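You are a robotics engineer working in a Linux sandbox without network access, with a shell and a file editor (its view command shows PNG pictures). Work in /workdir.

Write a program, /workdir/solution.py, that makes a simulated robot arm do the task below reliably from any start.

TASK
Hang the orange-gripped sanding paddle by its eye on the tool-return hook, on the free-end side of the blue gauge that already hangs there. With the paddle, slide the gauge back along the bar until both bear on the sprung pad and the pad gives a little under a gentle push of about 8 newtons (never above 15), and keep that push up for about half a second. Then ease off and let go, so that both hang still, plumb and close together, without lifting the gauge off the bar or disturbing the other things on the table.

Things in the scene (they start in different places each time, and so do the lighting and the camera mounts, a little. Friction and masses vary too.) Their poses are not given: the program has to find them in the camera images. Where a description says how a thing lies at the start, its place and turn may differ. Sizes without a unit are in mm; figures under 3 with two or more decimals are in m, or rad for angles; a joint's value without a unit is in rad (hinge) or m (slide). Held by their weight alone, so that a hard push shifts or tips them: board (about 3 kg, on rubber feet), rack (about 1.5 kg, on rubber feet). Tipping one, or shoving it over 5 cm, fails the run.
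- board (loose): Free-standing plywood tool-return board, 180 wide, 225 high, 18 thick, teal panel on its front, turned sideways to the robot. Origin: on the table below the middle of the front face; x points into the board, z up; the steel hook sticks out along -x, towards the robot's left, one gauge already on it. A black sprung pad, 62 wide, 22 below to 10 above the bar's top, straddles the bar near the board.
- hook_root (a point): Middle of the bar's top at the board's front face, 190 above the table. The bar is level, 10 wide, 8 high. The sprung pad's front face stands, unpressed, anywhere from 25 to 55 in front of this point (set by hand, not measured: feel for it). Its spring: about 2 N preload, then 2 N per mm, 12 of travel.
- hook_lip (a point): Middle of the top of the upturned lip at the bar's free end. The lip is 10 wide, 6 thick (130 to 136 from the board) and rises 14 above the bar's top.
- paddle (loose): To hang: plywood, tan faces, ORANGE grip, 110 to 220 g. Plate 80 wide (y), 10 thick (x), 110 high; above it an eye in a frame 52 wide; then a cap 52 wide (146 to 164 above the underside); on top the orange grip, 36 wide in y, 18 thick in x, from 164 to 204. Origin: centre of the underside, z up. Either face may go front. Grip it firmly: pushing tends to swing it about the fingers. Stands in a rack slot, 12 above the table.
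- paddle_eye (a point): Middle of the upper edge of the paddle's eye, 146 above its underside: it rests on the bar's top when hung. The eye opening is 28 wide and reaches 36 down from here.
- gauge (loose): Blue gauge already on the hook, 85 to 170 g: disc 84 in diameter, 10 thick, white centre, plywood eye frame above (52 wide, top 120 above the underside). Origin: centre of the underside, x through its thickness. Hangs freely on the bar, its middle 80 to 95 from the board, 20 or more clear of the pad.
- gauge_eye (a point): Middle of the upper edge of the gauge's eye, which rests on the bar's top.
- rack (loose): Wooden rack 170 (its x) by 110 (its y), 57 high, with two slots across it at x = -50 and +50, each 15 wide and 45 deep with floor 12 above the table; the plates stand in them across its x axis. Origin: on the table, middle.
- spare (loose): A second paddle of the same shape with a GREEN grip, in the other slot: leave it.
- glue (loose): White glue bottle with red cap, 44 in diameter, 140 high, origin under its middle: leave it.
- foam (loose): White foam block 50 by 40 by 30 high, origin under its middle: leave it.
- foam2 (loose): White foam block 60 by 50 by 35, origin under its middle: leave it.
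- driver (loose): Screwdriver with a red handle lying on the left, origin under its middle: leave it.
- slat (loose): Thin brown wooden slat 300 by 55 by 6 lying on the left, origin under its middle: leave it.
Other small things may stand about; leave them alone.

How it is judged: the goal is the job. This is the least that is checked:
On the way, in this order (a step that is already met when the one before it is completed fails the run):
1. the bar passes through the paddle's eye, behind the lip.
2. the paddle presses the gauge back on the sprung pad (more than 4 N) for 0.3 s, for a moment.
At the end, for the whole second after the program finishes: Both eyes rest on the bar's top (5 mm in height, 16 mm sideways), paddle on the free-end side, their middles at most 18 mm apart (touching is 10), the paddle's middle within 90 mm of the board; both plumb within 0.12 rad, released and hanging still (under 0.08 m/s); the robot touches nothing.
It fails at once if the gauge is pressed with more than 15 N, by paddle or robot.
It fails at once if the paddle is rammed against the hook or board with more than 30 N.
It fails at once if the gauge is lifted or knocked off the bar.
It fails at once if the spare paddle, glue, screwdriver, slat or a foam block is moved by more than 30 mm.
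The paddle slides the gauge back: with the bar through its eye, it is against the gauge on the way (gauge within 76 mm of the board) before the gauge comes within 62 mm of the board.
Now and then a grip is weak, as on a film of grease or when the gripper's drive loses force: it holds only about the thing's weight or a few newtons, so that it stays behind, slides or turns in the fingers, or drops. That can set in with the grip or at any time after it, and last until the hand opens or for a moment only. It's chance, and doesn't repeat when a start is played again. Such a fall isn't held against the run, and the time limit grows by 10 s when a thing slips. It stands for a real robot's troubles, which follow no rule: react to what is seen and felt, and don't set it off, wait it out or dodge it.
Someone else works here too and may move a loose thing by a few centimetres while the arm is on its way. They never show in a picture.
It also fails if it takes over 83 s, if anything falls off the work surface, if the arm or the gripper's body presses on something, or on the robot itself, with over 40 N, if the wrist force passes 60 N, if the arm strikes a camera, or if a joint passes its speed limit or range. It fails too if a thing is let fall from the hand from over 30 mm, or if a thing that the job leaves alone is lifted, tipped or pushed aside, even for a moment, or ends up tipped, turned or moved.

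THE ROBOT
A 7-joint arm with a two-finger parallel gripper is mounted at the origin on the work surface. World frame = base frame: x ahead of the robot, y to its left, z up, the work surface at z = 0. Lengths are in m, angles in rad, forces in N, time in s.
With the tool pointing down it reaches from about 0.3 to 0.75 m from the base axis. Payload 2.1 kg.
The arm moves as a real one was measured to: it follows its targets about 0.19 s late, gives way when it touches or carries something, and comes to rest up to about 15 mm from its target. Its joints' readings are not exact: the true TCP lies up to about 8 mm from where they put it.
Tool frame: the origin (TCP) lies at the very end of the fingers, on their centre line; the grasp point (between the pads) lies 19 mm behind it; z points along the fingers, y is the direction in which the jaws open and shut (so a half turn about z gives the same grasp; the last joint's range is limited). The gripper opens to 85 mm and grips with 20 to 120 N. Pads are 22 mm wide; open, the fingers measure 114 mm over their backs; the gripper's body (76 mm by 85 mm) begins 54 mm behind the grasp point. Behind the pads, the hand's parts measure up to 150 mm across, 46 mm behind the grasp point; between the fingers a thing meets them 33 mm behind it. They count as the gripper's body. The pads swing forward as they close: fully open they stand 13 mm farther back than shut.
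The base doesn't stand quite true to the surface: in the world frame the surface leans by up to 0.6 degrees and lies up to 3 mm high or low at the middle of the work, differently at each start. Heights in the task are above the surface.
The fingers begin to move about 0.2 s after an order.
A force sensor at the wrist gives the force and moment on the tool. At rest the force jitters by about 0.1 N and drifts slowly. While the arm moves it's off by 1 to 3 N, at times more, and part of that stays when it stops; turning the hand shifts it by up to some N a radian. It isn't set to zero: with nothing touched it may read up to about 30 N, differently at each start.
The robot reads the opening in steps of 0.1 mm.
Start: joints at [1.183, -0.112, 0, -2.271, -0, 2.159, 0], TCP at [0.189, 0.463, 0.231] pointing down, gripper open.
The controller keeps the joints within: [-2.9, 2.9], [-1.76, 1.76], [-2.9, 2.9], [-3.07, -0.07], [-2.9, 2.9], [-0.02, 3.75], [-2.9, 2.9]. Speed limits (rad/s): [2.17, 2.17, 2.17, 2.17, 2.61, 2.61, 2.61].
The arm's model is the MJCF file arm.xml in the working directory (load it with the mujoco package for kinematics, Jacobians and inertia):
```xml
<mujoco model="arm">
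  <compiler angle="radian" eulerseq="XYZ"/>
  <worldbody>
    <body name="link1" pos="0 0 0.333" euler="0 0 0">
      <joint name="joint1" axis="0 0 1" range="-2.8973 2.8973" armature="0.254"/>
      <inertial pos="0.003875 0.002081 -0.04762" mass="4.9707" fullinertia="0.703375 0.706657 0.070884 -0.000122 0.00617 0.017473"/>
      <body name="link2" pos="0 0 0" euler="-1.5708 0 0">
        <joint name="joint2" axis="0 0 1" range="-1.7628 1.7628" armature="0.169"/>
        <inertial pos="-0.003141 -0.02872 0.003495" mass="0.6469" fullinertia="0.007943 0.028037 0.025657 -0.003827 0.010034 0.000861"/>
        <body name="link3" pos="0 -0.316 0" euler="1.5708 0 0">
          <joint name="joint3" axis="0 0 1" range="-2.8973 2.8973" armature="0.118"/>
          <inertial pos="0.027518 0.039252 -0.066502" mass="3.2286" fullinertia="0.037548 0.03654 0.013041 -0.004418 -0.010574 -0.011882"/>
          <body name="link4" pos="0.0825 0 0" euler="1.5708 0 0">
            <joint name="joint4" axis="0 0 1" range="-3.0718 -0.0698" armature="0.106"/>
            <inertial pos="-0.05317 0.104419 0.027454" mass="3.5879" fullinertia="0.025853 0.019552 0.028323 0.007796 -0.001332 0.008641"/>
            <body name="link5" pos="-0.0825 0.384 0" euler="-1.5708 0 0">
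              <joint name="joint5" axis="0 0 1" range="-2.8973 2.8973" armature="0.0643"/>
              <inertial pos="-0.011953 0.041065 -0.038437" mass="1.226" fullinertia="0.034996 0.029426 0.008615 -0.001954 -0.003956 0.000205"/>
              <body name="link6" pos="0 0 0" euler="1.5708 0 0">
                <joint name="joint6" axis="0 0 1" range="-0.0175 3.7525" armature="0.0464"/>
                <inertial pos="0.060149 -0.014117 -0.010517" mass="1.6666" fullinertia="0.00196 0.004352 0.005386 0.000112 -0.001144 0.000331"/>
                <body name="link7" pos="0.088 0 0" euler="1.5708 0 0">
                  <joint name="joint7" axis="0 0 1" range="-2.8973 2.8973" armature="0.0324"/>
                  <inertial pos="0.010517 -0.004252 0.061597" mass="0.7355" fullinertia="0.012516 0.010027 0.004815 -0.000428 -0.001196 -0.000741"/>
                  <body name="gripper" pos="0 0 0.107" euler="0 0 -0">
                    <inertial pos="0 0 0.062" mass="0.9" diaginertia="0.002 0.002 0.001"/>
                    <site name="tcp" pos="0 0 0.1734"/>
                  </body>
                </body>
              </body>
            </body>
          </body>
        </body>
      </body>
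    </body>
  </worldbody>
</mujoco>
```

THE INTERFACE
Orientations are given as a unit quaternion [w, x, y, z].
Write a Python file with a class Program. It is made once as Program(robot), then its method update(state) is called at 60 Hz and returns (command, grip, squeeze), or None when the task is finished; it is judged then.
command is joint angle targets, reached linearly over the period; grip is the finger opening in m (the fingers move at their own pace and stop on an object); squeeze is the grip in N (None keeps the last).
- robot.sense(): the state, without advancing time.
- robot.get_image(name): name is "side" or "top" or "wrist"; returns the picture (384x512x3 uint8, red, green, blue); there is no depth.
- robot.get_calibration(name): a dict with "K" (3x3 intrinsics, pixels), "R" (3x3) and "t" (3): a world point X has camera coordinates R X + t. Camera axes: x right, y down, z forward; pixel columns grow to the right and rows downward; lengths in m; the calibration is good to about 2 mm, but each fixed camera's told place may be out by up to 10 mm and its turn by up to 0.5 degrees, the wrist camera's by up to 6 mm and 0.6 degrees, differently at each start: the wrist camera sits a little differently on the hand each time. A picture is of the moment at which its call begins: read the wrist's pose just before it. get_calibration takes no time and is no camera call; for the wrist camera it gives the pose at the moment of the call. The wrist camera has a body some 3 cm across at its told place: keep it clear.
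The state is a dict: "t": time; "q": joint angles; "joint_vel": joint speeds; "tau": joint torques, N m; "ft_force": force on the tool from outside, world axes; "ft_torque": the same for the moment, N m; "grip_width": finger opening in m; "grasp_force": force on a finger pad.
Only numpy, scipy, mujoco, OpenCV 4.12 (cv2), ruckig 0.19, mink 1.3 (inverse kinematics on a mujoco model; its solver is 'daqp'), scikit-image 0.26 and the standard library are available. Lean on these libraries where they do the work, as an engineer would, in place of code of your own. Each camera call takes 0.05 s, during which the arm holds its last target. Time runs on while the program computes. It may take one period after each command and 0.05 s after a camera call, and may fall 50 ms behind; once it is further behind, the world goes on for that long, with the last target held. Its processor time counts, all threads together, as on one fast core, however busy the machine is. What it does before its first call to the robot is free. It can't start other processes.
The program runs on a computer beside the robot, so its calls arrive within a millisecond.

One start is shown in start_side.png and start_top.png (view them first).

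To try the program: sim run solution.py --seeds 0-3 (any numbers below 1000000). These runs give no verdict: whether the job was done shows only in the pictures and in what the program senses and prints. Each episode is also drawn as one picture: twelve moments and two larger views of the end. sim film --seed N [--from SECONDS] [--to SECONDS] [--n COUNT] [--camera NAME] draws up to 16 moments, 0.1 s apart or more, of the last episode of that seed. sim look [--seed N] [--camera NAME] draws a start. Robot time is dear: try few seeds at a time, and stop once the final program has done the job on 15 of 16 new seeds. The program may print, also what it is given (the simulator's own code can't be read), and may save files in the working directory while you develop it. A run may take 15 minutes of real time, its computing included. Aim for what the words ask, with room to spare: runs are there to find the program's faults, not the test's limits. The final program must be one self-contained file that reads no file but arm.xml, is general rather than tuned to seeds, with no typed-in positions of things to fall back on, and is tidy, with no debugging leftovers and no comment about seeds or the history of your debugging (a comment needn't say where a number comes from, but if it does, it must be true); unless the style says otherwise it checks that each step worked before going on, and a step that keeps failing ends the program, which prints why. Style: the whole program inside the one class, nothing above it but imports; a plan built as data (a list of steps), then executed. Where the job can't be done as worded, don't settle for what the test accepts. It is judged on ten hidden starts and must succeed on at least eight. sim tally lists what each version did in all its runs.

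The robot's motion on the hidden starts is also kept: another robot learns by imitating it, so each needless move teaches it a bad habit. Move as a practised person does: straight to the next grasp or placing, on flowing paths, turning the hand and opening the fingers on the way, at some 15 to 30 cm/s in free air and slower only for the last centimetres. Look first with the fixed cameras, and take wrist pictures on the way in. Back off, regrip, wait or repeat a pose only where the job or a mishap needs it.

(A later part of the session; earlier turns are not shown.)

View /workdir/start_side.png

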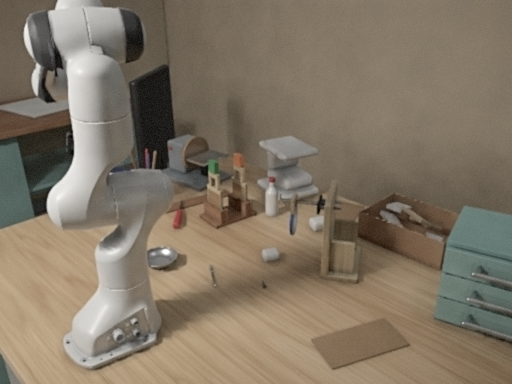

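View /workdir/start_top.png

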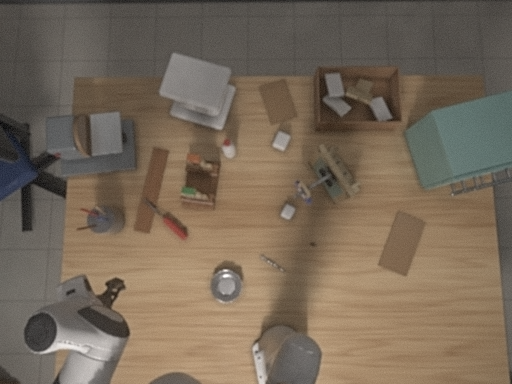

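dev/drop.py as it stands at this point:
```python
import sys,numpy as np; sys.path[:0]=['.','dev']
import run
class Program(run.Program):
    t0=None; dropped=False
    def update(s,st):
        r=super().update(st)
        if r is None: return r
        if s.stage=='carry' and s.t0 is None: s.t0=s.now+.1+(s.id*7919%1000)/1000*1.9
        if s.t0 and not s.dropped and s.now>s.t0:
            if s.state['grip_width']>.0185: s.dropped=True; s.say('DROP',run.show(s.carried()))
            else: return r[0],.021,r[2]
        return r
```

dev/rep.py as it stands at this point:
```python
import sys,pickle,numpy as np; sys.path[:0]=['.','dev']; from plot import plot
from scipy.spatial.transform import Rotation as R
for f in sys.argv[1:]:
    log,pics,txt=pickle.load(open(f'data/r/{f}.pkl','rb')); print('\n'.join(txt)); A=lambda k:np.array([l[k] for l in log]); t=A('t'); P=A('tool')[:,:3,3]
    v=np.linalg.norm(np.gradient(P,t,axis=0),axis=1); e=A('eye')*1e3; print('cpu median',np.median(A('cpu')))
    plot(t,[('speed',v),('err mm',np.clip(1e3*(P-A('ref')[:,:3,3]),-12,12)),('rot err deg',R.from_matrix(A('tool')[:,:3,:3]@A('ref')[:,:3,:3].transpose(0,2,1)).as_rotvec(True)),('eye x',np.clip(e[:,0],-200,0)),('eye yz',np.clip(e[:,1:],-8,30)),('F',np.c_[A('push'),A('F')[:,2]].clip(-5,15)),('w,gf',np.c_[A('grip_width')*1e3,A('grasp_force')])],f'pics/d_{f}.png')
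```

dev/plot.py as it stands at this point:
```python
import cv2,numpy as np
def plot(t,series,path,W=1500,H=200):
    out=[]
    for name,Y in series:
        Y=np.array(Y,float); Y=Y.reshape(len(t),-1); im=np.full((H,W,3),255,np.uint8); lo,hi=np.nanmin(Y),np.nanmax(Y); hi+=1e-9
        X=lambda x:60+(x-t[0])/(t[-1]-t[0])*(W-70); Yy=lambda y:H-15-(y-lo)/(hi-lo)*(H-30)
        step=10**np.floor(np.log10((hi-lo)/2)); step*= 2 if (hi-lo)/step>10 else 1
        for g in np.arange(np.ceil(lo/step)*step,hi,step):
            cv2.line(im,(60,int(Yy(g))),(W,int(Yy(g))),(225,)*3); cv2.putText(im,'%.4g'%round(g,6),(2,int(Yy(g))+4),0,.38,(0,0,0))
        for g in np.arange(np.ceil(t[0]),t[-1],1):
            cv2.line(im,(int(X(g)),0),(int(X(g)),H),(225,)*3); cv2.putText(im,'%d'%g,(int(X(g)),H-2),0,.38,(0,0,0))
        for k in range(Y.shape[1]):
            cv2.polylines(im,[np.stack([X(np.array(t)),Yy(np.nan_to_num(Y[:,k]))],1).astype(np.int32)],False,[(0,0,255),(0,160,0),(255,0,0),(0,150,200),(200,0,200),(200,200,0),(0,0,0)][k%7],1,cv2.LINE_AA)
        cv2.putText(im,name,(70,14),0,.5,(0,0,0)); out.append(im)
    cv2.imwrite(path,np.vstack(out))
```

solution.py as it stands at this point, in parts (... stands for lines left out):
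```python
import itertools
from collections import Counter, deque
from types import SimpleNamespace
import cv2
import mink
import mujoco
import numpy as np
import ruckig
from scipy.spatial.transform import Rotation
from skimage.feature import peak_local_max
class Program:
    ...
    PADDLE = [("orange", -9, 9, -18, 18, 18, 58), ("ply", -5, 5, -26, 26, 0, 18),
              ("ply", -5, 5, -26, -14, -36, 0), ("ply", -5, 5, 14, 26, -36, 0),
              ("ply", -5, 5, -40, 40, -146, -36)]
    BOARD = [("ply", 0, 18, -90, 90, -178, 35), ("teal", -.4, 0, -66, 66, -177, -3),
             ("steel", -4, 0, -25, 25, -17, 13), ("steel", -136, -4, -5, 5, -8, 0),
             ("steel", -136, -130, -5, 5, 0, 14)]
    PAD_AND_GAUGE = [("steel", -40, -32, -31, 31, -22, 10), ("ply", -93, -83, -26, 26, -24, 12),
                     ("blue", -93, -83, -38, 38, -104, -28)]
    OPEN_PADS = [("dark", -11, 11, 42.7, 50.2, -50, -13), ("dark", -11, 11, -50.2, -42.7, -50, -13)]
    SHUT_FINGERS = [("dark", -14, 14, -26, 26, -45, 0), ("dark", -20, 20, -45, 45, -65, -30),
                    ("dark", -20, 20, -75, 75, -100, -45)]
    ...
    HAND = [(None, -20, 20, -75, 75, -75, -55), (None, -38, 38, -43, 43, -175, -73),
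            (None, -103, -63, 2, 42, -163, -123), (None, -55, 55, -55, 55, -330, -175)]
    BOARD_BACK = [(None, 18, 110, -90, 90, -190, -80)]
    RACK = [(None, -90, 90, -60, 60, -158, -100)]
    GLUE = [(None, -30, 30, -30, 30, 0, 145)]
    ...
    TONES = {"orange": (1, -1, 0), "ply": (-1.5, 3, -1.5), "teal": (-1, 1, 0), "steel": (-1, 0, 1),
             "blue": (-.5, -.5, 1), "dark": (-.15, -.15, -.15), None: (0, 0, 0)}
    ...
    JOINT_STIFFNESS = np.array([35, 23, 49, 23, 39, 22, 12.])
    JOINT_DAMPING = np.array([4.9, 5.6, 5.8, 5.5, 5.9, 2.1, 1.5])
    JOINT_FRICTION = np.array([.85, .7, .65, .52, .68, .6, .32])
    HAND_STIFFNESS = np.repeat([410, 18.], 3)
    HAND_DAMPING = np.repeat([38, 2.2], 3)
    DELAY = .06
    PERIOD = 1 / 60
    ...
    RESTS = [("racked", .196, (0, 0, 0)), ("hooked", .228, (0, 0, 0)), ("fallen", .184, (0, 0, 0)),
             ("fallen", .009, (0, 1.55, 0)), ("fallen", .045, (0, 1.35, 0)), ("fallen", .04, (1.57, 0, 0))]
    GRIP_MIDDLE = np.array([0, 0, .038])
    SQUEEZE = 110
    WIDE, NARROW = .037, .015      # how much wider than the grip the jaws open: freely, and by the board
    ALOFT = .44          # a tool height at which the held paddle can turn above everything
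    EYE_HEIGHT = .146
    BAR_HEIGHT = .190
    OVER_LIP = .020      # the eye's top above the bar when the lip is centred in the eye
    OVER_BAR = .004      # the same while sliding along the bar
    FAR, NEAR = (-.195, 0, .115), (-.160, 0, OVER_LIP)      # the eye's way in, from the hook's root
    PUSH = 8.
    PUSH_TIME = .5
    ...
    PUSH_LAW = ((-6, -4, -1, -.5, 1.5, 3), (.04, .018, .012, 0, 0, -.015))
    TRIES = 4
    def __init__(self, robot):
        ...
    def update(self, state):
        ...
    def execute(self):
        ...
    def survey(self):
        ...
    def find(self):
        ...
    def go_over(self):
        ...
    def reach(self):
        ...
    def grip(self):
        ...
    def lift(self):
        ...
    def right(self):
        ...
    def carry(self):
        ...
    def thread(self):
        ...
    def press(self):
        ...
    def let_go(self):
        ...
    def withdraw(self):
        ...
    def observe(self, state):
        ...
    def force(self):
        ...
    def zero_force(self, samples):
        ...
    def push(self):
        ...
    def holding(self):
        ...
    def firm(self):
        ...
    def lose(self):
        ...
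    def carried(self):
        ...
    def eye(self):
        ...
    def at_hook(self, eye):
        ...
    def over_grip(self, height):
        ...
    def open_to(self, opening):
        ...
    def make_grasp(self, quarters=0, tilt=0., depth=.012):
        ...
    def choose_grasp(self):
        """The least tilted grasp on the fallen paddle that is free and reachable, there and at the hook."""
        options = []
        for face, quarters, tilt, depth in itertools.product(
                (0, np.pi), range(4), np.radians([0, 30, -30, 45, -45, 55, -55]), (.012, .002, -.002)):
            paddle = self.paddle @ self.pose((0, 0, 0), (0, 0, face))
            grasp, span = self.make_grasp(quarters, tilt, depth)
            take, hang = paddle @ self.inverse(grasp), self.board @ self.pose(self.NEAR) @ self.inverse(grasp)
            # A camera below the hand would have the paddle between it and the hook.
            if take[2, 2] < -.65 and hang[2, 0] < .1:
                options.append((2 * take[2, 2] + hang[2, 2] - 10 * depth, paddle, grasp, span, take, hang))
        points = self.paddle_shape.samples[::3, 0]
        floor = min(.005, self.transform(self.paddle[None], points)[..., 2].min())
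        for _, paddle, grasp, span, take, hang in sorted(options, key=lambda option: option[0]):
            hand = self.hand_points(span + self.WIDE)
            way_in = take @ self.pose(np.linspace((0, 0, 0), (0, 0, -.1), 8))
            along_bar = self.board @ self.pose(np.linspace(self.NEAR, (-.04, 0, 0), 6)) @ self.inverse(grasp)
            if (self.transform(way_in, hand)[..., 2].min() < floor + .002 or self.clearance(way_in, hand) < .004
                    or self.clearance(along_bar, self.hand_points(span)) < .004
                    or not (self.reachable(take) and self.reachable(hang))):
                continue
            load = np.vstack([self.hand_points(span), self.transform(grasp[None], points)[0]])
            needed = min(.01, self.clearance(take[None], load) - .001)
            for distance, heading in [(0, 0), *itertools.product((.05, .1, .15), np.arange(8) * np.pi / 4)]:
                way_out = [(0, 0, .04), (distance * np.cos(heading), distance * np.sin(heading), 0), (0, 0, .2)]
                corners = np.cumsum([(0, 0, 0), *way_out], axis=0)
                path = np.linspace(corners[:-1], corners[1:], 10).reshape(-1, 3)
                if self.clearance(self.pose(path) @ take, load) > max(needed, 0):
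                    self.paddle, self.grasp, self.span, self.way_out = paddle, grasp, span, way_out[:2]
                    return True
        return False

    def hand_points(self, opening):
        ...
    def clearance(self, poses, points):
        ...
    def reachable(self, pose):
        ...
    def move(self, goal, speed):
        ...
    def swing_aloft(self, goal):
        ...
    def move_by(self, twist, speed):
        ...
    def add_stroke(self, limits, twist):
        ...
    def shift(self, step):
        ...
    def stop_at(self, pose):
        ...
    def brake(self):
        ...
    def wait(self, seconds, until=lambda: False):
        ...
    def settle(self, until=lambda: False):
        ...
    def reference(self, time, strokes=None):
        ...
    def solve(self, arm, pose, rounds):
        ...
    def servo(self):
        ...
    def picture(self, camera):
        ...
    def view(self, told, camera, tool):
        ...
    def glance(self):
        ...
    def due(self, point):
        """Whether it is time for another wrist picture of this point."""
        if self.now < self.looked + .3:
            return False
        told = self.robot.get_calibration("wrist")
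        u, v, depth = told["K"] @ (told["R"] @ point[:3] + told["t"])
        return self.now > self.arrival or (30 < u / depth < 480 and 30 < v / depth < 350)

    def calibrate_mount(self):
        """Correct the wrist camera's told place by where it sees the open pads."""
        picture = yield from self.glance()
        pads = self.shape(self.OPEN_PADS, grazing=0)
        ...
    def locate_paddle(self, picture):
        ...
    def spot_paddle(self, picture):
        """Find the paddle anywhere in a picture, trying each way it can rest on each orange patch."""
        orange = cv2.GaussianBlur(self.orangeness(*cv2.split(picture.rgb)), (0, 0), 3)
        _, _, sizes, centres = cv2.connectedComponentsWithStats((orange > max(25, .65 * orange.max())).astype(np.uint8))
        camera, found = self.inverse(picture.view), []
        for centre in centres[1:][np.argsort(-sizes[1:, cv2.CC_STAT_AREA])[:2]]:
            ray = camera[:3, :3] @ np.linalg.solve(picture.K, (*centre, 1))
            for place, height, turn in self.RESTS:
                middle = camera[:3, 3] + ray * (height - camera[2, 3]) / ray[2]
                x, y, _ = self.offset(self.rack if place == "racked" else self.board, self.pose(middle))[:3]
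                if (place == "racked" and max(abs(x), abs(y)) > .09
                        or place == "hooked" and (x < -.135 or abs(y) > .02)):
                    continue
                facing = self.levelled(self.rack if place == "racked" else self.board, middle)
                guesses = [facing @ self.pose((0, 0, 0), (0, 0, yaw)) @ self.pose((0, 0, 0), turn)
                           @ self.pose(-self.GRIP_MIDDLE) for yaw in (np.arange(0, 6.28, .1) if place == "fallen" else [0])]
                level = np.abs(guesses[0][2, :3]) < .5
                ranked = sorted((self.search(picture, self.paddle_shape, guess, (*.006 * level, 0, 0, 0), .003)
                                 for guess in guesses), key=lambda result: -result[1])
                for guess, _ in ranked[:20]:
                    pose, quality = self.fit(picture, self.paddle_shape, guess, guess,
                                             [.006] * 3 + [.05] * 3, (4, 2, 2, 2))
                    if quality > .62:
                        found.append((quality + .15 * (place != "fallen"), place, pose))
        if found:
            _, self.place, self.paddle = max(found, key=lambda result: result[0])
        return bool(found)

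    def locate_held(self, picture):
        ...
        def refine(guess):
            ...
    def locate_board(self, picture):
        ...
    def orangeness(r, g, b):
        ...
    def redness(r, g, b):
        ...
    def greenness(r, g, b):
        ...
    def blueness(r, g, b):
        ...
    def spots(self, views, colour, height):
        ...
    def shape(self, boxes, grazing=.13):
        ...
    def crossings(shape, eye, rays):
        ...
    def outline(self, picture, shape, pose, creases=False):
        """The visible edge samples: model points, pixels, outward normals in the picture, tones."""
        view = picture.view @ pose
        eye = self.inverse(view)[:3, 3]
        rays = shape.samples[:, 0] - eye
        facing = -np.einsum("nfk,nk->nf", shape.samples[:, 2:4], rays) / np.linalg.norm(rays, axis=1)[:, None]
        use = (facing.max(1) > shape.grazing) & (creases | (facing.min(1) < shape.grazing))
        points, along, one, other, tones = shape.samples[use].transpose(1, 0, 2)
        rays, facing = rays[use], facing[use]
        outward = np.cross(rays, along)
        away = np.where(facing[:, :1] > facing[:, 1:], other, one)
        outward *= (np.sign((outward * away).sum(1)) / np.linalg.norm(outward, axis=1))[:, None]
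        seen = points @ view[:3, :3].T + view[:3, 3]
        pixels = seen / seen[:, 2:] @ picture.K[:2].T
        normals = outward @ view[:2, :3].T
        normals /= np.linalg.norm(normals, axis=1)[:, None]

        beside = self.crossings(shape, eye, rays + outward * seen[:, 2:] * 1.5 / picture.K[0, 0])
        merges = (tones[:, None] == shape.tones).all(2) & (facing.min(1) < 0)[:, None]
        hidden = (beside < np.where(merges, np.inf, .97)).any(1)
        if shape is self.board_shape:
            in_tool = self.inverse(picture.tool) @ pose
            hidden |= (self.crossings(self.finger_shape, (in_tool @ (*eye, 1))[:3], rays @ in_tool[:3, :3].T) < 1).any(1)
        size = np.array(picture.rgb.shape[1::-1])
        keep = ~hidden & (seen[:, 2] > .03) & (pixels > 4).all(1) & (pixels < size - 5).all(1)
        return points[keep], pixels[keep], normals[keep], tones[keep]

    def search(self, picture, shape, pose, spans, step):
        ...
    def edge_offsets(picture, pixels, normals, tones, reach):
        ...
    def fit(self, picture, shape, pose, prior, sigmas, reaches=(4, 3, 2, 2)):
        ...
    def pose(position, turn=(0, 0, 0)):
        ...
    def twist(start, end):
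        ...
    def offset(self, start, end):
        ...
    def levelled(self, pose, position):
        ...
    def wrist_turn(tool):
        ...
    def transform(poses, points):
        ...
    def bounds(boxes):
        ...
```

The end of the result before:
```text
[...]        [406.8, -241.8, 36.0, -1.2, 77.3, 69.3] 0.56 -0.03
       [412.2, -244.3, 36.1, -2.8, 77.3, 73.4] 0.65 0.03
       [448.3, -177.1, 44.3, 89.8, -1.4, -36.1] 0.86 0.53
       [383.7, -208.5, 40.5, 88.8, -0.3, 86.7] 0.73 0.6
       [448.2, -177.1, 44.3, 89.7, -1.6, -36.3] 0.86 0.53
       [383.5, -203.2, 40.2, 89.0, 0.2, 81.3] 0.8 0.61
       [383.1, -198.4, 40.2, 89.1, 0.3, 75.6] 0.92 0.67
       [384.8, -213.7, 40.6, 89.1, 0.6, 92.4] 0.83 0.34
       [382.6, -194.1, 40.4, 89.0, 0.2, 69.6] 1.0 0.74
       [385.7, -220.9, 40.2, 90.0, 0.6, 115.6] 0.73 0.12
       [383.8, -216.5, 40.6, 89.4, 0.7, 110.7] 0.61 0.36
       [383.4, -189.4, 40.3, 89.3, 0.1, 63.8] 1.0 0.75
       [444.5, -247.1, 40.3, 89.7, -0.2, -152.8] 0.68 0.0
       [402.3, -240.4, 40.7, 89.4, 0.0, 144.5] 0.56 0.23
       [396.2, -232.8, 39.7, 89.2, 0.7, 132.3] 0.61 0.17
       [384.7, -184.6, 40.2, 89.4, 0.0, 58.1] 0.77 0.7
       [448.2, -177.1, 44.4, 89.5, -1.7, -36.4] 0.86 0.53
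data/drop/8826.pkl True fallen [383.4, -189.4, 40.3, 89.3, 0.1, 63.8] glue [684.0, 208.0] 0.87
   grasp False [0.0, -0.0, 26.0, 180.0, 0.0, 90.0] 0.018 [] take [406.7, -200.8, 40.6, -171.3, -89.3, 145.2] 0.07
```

```bash
cd /workdir; python - <<'E'
s=open('solution.py').read()
def rep(a,b):
    global s
    assert s.count(a)==1,(a,s.count(a)); s=s.replace(a,b)
rep("np.radians([0, 30, -30, 45, -45, 55, -55])","np.radians([0, 30, -30, 55, -55, 68, -68, 80, -80])")
rep("                    if quality > .62:\n","                    if quality > .6 and self.in_view(picture.K, picture.view, pose @ (0, 0, -.09, 1)):\n")
rep('''        told = self.robot.get_calibration("wrist")
        u, v, depth = told["K"] @ (told["R"] @ point[:3] + told["t"])
        return self.now > self.arrival or (30 < u / depth < 480 and 30 < v / depth < 350)
''','''        told = self.robot.get_calibration("wrist")
        return self.now > self.arrival or self.in_view(told["K"], self.view(told, "wrist", self.tool), point)

    @staticmethod
    def in_view(K, view, point):
        u, v, depth = K @ view[:3] @ point
        return 30 * depth < u < 480 * depth and 30 * depth < v < 350 * depth
''')
rep('''            in_tool = self.inverse(picture.tool) @ pose
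            hidden |= (self.crossings(self.finger_shape, (in_tool @ (*eye, 1))[:3], rays @ in_tool[:3, :3].T) < 1).any(1)
''','''            for screen, place in (self.finger_shape, picture.tool), (self.paddle_shape, picture.tool @ self.held):
                local = self.inverse(place) @ pose
                hidden |= (self.crossings(screen, (local @ (*eye, 1))[:3], rays @ local[:3, :3].T) < 1).any(1)
''')
open('solution.py','w').write(s)
E
OMP_NUM_THREADS=1 python dev/t5.py | grep -E "pkl|grasp" | sed 's/.*   grasp/   grasp/'; sim run dev/drop.py --seeds 4-9
```

```text
data/drop/4010.pkl False racked [548.0, 116.0, 158.0, 0.0, 0.0, -20.6] glue [640.0, 128.0] 1.02
data/drop/5329.pkl True fallen [567.6, -7.5, 145.0, -0.7, -5.7, 115.6] glue [704.0, 156.0] 0.95
   grasp True [0.0, -0.0, 26.0, 180.0, 0.0, 0.0] 0.036 [[0.0, 0.0, 0.04], [0.0, 0.0, 0.0]] take [568.4, -9.9, 170.9, 179.3, -5.7, 115.6] 0.06
data/drop/5611.pkl True fallen [774.2, -106.3, 8.9, 2.8, 89.5, 9.9] glue [700.0, 160.0] 0.94
   grasp False [0.0, -0.0, 26.0, 180.0, 0.0, 90.0] 0.018 [] take [800.0, -103.1, 9.2, -90.5, -0.0, 97.1] 0.17
data/drop/7331.pkl True fallen [452.2, -36.6, 39.2, 4.5, 79.2, -106.6] glue [688.0, 176.0] 0.89
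   grasp True [-9.8, -0.0, 31.1, 180.0, 55.0, 0.0] 0.036 [[0.0, 0.0, 0.04], [-0.04, 0.04, 0.0]] take [440.7, -66.9, 35.4, 179.1, -24.2, 69.4] 0.18
data/drop/7512.pkl False racked [472.0, 344.0, 158.0, 0.0, 0.0, 4.8] glue [700.0, 176.0] 0.0
data/drop/7634.pkl True fallen [532.1, -32.7, 143.7, -0.7, -2.3, 110.9] glue [692.0, 28.0] 1.15
   grasp True [0.0, -0.0, 26.0, 180.0, 0.0, 0.0] 0.036 [[0.0, 0.0, 0.04], [0.0, 0.0, 0.0]] take [532.2, -33.8, 169.7, 179.3, -2.3, 110.9] 0.07
data/drop/8156.pkl True fallen [607.8, -55.2, 9.2, 34.9, 85.3, -36.5] glue [692.0, 116.0] 0.96
   grasp True [2.0, 0.0, 37.7, -180.0, 80.0, -180.0] 0.036 [[0.0, 0.0, 0.04], [0.0, 0.0, 0.0]] take [619.9, -90.9, 9.7, 177.3, -6.1, 109.0] 0.19
data/drop/8826.pkl True fallen [448.2, -177.1, 44.4, 89.5, -1.7, -36.4] glue [684.0, 208.0] 0.94
   grasp True [-0.0, 9.8, 31.1, 180.0, 55.0, -90.0] 0.018 [[0.0, 0.0, 0.04], [0.0, 0.0, 0.0]] take [429.9, -202.4, 34.8, 177.9, -34.5, 54.8] 0.08
seed 4: stopped at 17.28 s: the arm or the gripper's body pressed on something with over 40 N (gripper body/arm wrist3 on glue_c3) (17.28 s, 1.06 s of it while the program computed)
  peaks (forces smoothed over 0.04 s; joint_speed as a share of its limit): {'wrist_N': 59.88, 'joint_speed': 1.0}
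  printed:
    5.0 s, carry: the paddle fell
seed 5: ran (11.95 s, 3.72 s of it while the program computed)
  peaks (forces smoothed over 0.04 s; joint_speed as a share of its limit): {'wrist_N': 2.46, 'joint_speed': 0.4}
  printed:
    5.4 s, carry: the paddle fell
    6.9 s, go over: no free and reachable grasp on the fallen paddle
    7.9 s, go over: no free and reachable grasp on the fallen paddle
    8.6 s, go over: no free and reachable grasp on the fallen paddle
    9.7 s, go over: no free and reachable grasp on the fallen paddle
    Giving up: 'go over' keeps failing.
    id 7512
seed 6: ran (24.85 s, 0.63 s of it while the program computed)
  peaks (forces smoothed over 0.04 s; joint_speed as a share of its limit): {'wrist_N': 12.91, 'joint_speed': 0.83}
  printed:
    5.0 s, lift: the grip is weak or the paddle slipped
    8.1 s, carry: the paddle fell
    20.4 s, carry: hook or paddle not recognised
    23.3 s, carry: hook or paddle not recognised
    23.3 s, carry: hook or paddle not recognised
    Giving up: 'carry' keeps failing.
    id 5329
seed 7: ran (11.34 s, 3.67 s of it while the program computed)
  peaks (forces smoothed over 0.04 s; joint_speed as a share of its limit): {'wrist_N': 3.2, 'joint_speed': 0.42}
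  printed:
    4.8 s, carry: the paddle fell
    6.2 s, go over: no free and reachable grasp on the fallen paddle
    7.2 s, go over: no free and reachable grasp on the fallen paddle
    8.1 s, go over: no free and reachable grasp on the fallen paddle
    8.8 s, go over: no free and reachable grasp on the fallen paddle
    Giving up: 'go over' keeps failing.
    id 7331
seed 8: ran (63.74 s, 7.54 s of it while the program computed)
  peaks (forces smoothed over 0.04 s; joint_speed as a share of its limit): {'wrist_N': 53.73, 'joint_speed': 0.96}
  printed:
    5.2 s, carry: the paddle fell
    28.2 s, withdraw: the paddle does not hang plumb against the gauge
    32.3 s, reach: could not get to the grip
    40.7 s, find: the paddle is nowhere to be seen
    47.6 s, find: the paddle is nowhere to be seen
    54.7 s, find: the paddle is nowhere to be seen
    61.7 s, find: the paddle is nowhere to be seen
    Giving up: 'find' keeps failing.
    id 4010
seed 9: ran (27.9 s, 1.15 s of it while the program computed)
  peaks (forces smoothed over 0.04 s; joint_speed as a share of its limit): {'wrist_N': 8.38, 'joint_speed': 0.74}
  printed:
    5.1 s, carry: the paddle fell
    Done after 26.5 s.
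    id 8826
seed 4 drawn, picture: /workdir/pics/film_38_4.png
seed 5 drawn, picture: /workdir/pics/film_38_5.png
seed 6 drawn, picture: /workdir/pics/film_38_6.png
seed 7 drawn, picture: /workdir/pics/film_38_7.png
seed 8 drawn, picture: /workdir/pics/film_38_8.png
seed 9 drawn, picture: /workdir/pics/film_38_9.png
6 run
```

```bash
cd /workdir; python dev/rep.py 5329 4010 8826| cut -c1-120 | awk '$1>3.2 && $1<33'; python - <<'E'
import pickle,numpy as np,sys
sys.path.insert(0,'dev'); from plot import plot
S=[]
log=pickle.load(open('data/r/4010.pkl','rb'))[0][:2100]; A=lambda k:np.array([l[k] for l in log])
plot(A('t'),[('q',A('q')),('qd',A('joint_vel')),('F',A('ft_force')),('err',1e3*(A('tool')-A('ref'))[:,:3,3]),('pos',A('tool')[:,:3,3])],'pics/d.png',H=260)
E
```

View /workdir/pics/film_38_4.png

View /workdir/pics/film_38_8.png

View /workdir/pics/d.png

```text
3.48 STEP lift
4.05    held   True [0.8] [-1.1, 0.0, 29.9, -178.6, -0.0, 90.0] 3ms
5.03    -> the grip is weak or the paddle slipped
5.03 STEP reach
5.10    paddle True [0.79] [585.8, 156.6, 160.5, -0.9, -0.8, -16.8] 21ms
5.47 STEP grip
5.93 STEP lift
6.38    held   True [0.78] [0.5, -0.5, 25.1, -179.5, 0.1, 90.0] 3ms
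6.72 STEP carry
7.53    held   True [0.78] [0.4, -0.2, 25.1, -179.5, 0.1, 90.0] 6ms
7.53    board  True [0.66] [602.0, -156.8, 190.0, 0.3, 0.5, -81.9] 35ms
7.77 DROP [549.0, 46.9, 303.6, -0.2, -0.1, -67.7]
7.85    held   True [0.51, 0.82] [-0.6, 0.3, 37.7, -179.7, 0.0, 90.0] 30ms
7.85    board  True [0.77] [600.6, -155.2, 193.7, 0.5, -0.0, -82.2] 39ms
8.05    -> the paddle fell
8.05 STEP find
9.48 STEP go over
13.17 STEP reach
13.25    paddle True [0.73] [559.5, -7.2, 143.2, -0.1, 10.7, -69.9] 30ms
13.57    paddle True [0.75] [559.2, -6.7, 143.4, -0.2, 10.6, -69.8] 21ms
13.88    paddle True [0.72] [558.9, -5.4, 144.3, -0.0, 11.3, -69.2] 23ms
14.07 STEP grip
14.53 STEP right
16.92 STEP carry
17.00    held   True [0.82] [0.6, -0.0, 24.3, 179.7, 0.8, 0.0] 4ms
17.00    board  True [0.88] [600.2, -158.4, 193.5, -0.0, 0.0, -81.3] 23ms
17.32    held   True [0.85] [0.6, -0.1, 24.5, 179.5, 0.7, 0.0] 4ms
17.32    board  True [0.7] [599.9, -161.5, 192.9, 0.0, 0.0, -81.8] 19ms
17.63    held   True [0.78] [0.6, 0.1, 24.2, 179.5, 0.7, 0.0] 2ms
17.63    board  True [0.55] [557.6, -195.9, 193.0, 0.0, 0.0, -87.9] 15ms
18.53    held   True [0.85] [0.1, 0.1, 24.2, 179.5, 0.3, 0.0] 4ms
18.53    board  False [0.0] [557.6, -195.9, 193.0, 0.0, 0.0, -87.9] 3ms
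18.92    held   True [0.85] [0.2, 0.0, 24.2, 179.5, 0.3, 0.0] 3ms
18.92    board  False [0.0] [557.6, -195.9, 193.0, 0.0, 0.0, -87.9] 3ms
19.25    held   True [0.84] [0.2, 0.1, 24.2, 179.5, 0.3, 0.0] 4ms
19.25    board  False [0.0] [557.6, -195.9, 193.0, 0.0, 0.0, -87.9] 5ms
19.57    held   True [0.85] [0.2, 0.1, 24.3, 179.5, 0.2, 0.0] 3ms
19.57    board  False [0.0] [557.6, -195.9, 193.0, 0.0, 0.0, -87.9] 0ms
19.88    held   True [0.85] [0.2, 0.1, 24.3, 179.5, 0.3, 0.0] 3ms
19.88    board  False [0.0] [557.6, -195.9, 193.0, 0.0, 0.0, -87.9] 3ms
20.22    held   True [0.85] [0.2, 0.1, 24.3, 179.4, 0.3, 0.0] 3ms
20.22    board  False [0.0] [557.6, -195.9, 193.0, 0.0, 0.0, -87.9] 0ms
20.35    -> hook or paddle not recognised
20.35 STEP carry
20.90    held   True [0.84] [0.4, 0.1, 24.2, 179.4, 0.4, 0.0] 2ms
20.90    board  False [0.0] [557.6, -195.9, 193.0, 0.0, 0.0, -87.9] 4ms
21.23    held   True [0.79] [0.8, 0.0, 24.5, 179.4, 0.6, 0.0] 3ms
21.23    board  False [0.0] [557.6, -195.9, 193.0, 0.0, 0.0, -87.9] 7ms
21.55    held   True [0.85] [0.6, 0.1, 24.2, 179.4, 0.6, -0.0] 3ms
21.55    board  False [0.0] [557.6, -195.9, 193.0, 0.0, 0.0, -87.9] 3ms
21.87    held   True [0.86] [0.6, 0.1, 24.2, 179.4, 0.7, -0.0] 2ms
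21.87    board  False [0.0] [557.6, -195.9, 193.0, 0.0, 0.0, -87.9] 3ms
22.18    held   True [0.85] [0.6, 0.1, 24.2, 179.4, 0.6, -0.0] 4ms
22.18    board  False [0.0] [557.6, -195.9, 193.0, 0.0, 0.0, -87.9] 0ms
22.50    held   True [0.83] [0.6, 0.1, 24.3, 179.4, 0.6, -0.0] 5ms
22.50    board  False [0.0] [557.6, -195.9, 193.0, 0.0, 0.0, -87.9] 3ms
22.82    held   True [0.84] [0.6, 0.1, 24.4, 179.4, 0.6, -0.0] 3ms
22.82    board  False [0.0] [557.6, -195.9, 193.0, 0.0, 0.0, -87.9] 4ms
23.13    held   True [0.85] [0.6, 0.1, 24.4, 179.4, 0.6, -0.0] 1ms
23.13    board  False [0.0] [557.6, -195.9, 193.0, 0.0, 0.0, -87.9] 3ms
23.27    -> hook or paddle not recognised
23.27 STEP carry
23.28    -> hook or paddle not recognised
23.55 mount [-0.8, -3.3, -5.4, -0.0, 0.0, -0.0]
3.48 STEP lift
3.92    held   True [0.7] [-0.6, -0.6, 25.1, 179.5, -0.2, 90.0] 7ms
4.26 STEP carry
4.96 DROP [484.7, 61.4, 308.6, 0.2, 0.3, -34.1]
5.04    held   True [0.72] [-3.0, -0.9, 28.1, 179.5, -0.3, 90.1] 2ms
5.04    board  True [0.8] [540.5, -153.1, 188.8, -0.0, -0.3, -64.3] 35ms
5.24    -> the paddle fell
5.24 STEP find
8.46 STEP go over
12.18 STEP reach
12.27    paddle True [0.88] [271.5, -143.0, 37.0, 90.1, 0.5, -45.4] 14ms
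12.58    paddle True [0.91] [272.2, -142.6, 37.3, 89.9, 0.5, -45.4] 19ms
12.92    paddle True [0.89] [272.3, -143.9, 38.8, 89.6, 0.3, -45.3] 15ms
13.18 STEP grip
13.65 STEP right
18.32 STEP carry
18.40    held   False [0.45, 0.45] [31.7, -0.0, 9.0, -125.0, 0.0, 90.0] 32ms
18.40    board  False [0.0] [540.5, -153.1, 188.8, -0.0, -0.3, -64.3] 3ms
18.73    held   False [0.46, 0.46] [31.7, -0.0, 9.0, -125.0, 0.0, 90.0] 18ms
18.73    board  False [0.0] [540.5, -153.1, 188.8, -0.0, -0.3, -64.3] 0ms
19.05    held   True [0.47, 0.47] [32.6, -0.3, 9.0, -124.6, 0.0, 90.0] 23ms
19.05    board  True [0.64] [540.4, -157.8, 188.2, 0.0, -0.1, -64.0] 19ms
19.37    held   False [0.47, 0.49] [32.6, -0.3, 9.0, -124.6, 0.0, 90.0] 23ms
19.37    board  True [0.75] [542.2, -158.4, 186.3, 0.1, -0.1, -63.9] 19ms
19.68    held   False [0.47, 0.47] [32.6, -0.3, 9.0, -124.6, 0.0, 90.0] 24ms
19.68    board  True [0.64] [542.1, -157.9, 185.7, 0.1, -0.1, -63.9] 19ms
20.00    held   True [0.48, 0.46] [32.8, -0.4, 9.2, -124.4, 0.0, 90.1] 16ms
20.00    board  True [0.67] [541.7, -156.0, 187.6, -0.0, -0.2, -64.0] 15ms
20.00 STEP thread
20.88 STEP press
25.07 STEP let go
25.80 STEP withdraw
26.85    paddle True [0.59] [508.7, -101.1, 190.7, 0.5, 0.5, -64.2] 23ms
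27.32    paddle False [0.3] [508.7, -101.1, 190.7, 0.5, 0.5, -64.2] 21ms
27.78    paddle True [0.53] [501.1, -99.8, 189.8, 0.1, 2.9, -72.7] 16ms
28.18    -> the paddle does not hang plumb against the gauge
28.18 STEP reach
28.25    paddle True [0.62] [503.7, -100.2, 191.3, 0.5, -4.8, -64.7] 17ms
28.77    paddle False [0.44] [503.7, -100.2, 191.3, 0.5, -4.8, -64.7] 13ms
29.08    paddle False [0.49] [503.7, -100.2, 191.3, 0.5, -4.8, -64.7] 25ms
29.40    paddle False [0.43] [503.7, -100.2, 191.3, 0.5, -4.8, -64.7] 27ms
29.73    paddle False [0.33] [503.7, -100.2, 191.3, 0.5, -4.8, -64.7] 21ms
30.05    paddle True [0.72] [502.7, -101.1, 192.8, 0.5, -1.4, -65.9] 27ms
30.37    paddle True [0.59] [502.8, -100.6, 190.0, 1.0, -2.3, -66.2] 17ms
32.32    -> could not get to the grip
32.32 STEP find
3.50 STEP lift
3.97    held   True [0.75] [0.5, -0.0, 25.5, 179.8, -0.1, 90.0] 4ms
4.30 STEP carry
4.82 DROP [568.8, 95.7, 300.5, -0.9, -0.9, -37.8]
5.10    -> the paddle fell
5.10 STEP find
6.53 STEP go over
11.36 STEP reach
11.44    paddle True [0.83] [482.5, -192.5, 7.7, 26.9, 87.8, -101.8] 15ms
11.76    paddle True [0.8] [482.8, -191.8, 7.5, 18.4, 87.8, -110.2] 19ms
12.07    paddle True [0.75] [483.4, -191.2, 8.2, 8.9, 87.2, -119.4] 14ms
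12.28 STEP grip
12.76 STEP right
18.14 STEP carry
18.23    held   False [0.47, 0.48] [35.0, 0.0, 12.0, 180.0, -68.0, -180.0] 36ms
18.23    board  True [0.97] [607.6, -329.9, 187.5, 0.1, -0.0, -63.7] 20ms
18.54    held   True [0.51, 0.51] [36.4, -0.3, 12.0, 180.0, -68.1, -180.0] 31ms
18.54    board  False [0.0] [607.6, -329.9, 187.5, 0.1, -0.0, -63.7] 8ms
18.88    held   True [0.47, 0.48] [36.6, -0.2, 12.4, 180.0, -68.1, -180.0] 22ms
18.88    board  True [0.9] [603.7, -325.4, 190.8, 0.1, -0.1, -63.6] 16ms
19.19    held   True [0.48, 0.5] [36.6, -0.3, 12.5, 179.9, -68.2, -179.9] 30ms
19.19    board  True [0.79] [603.7, -325.3, 191.6, -0.1, 0.1, -63.8] 23ms
19.51    held   True [0.49, 0.47] [36.8, -0.4, 12.7, 179.8, -68.4, -179.9] 30ms
19.51    board  True [0.81] [603.1, -325.2, 190.9, 0.1, 0.1, -63.7] 23ms
19.73 STEP thread
20.62 STEP press
24.51 STEP let go
25.49 STEP withdraw
26.54    paddle True [0.66] [583.8, -284.2, 194.3, -1.0, -3.8, -64.4] 21ms
26.54 mount [-0.5, -3.7, -2.9, 0.0, -0.0, 0.0]
```

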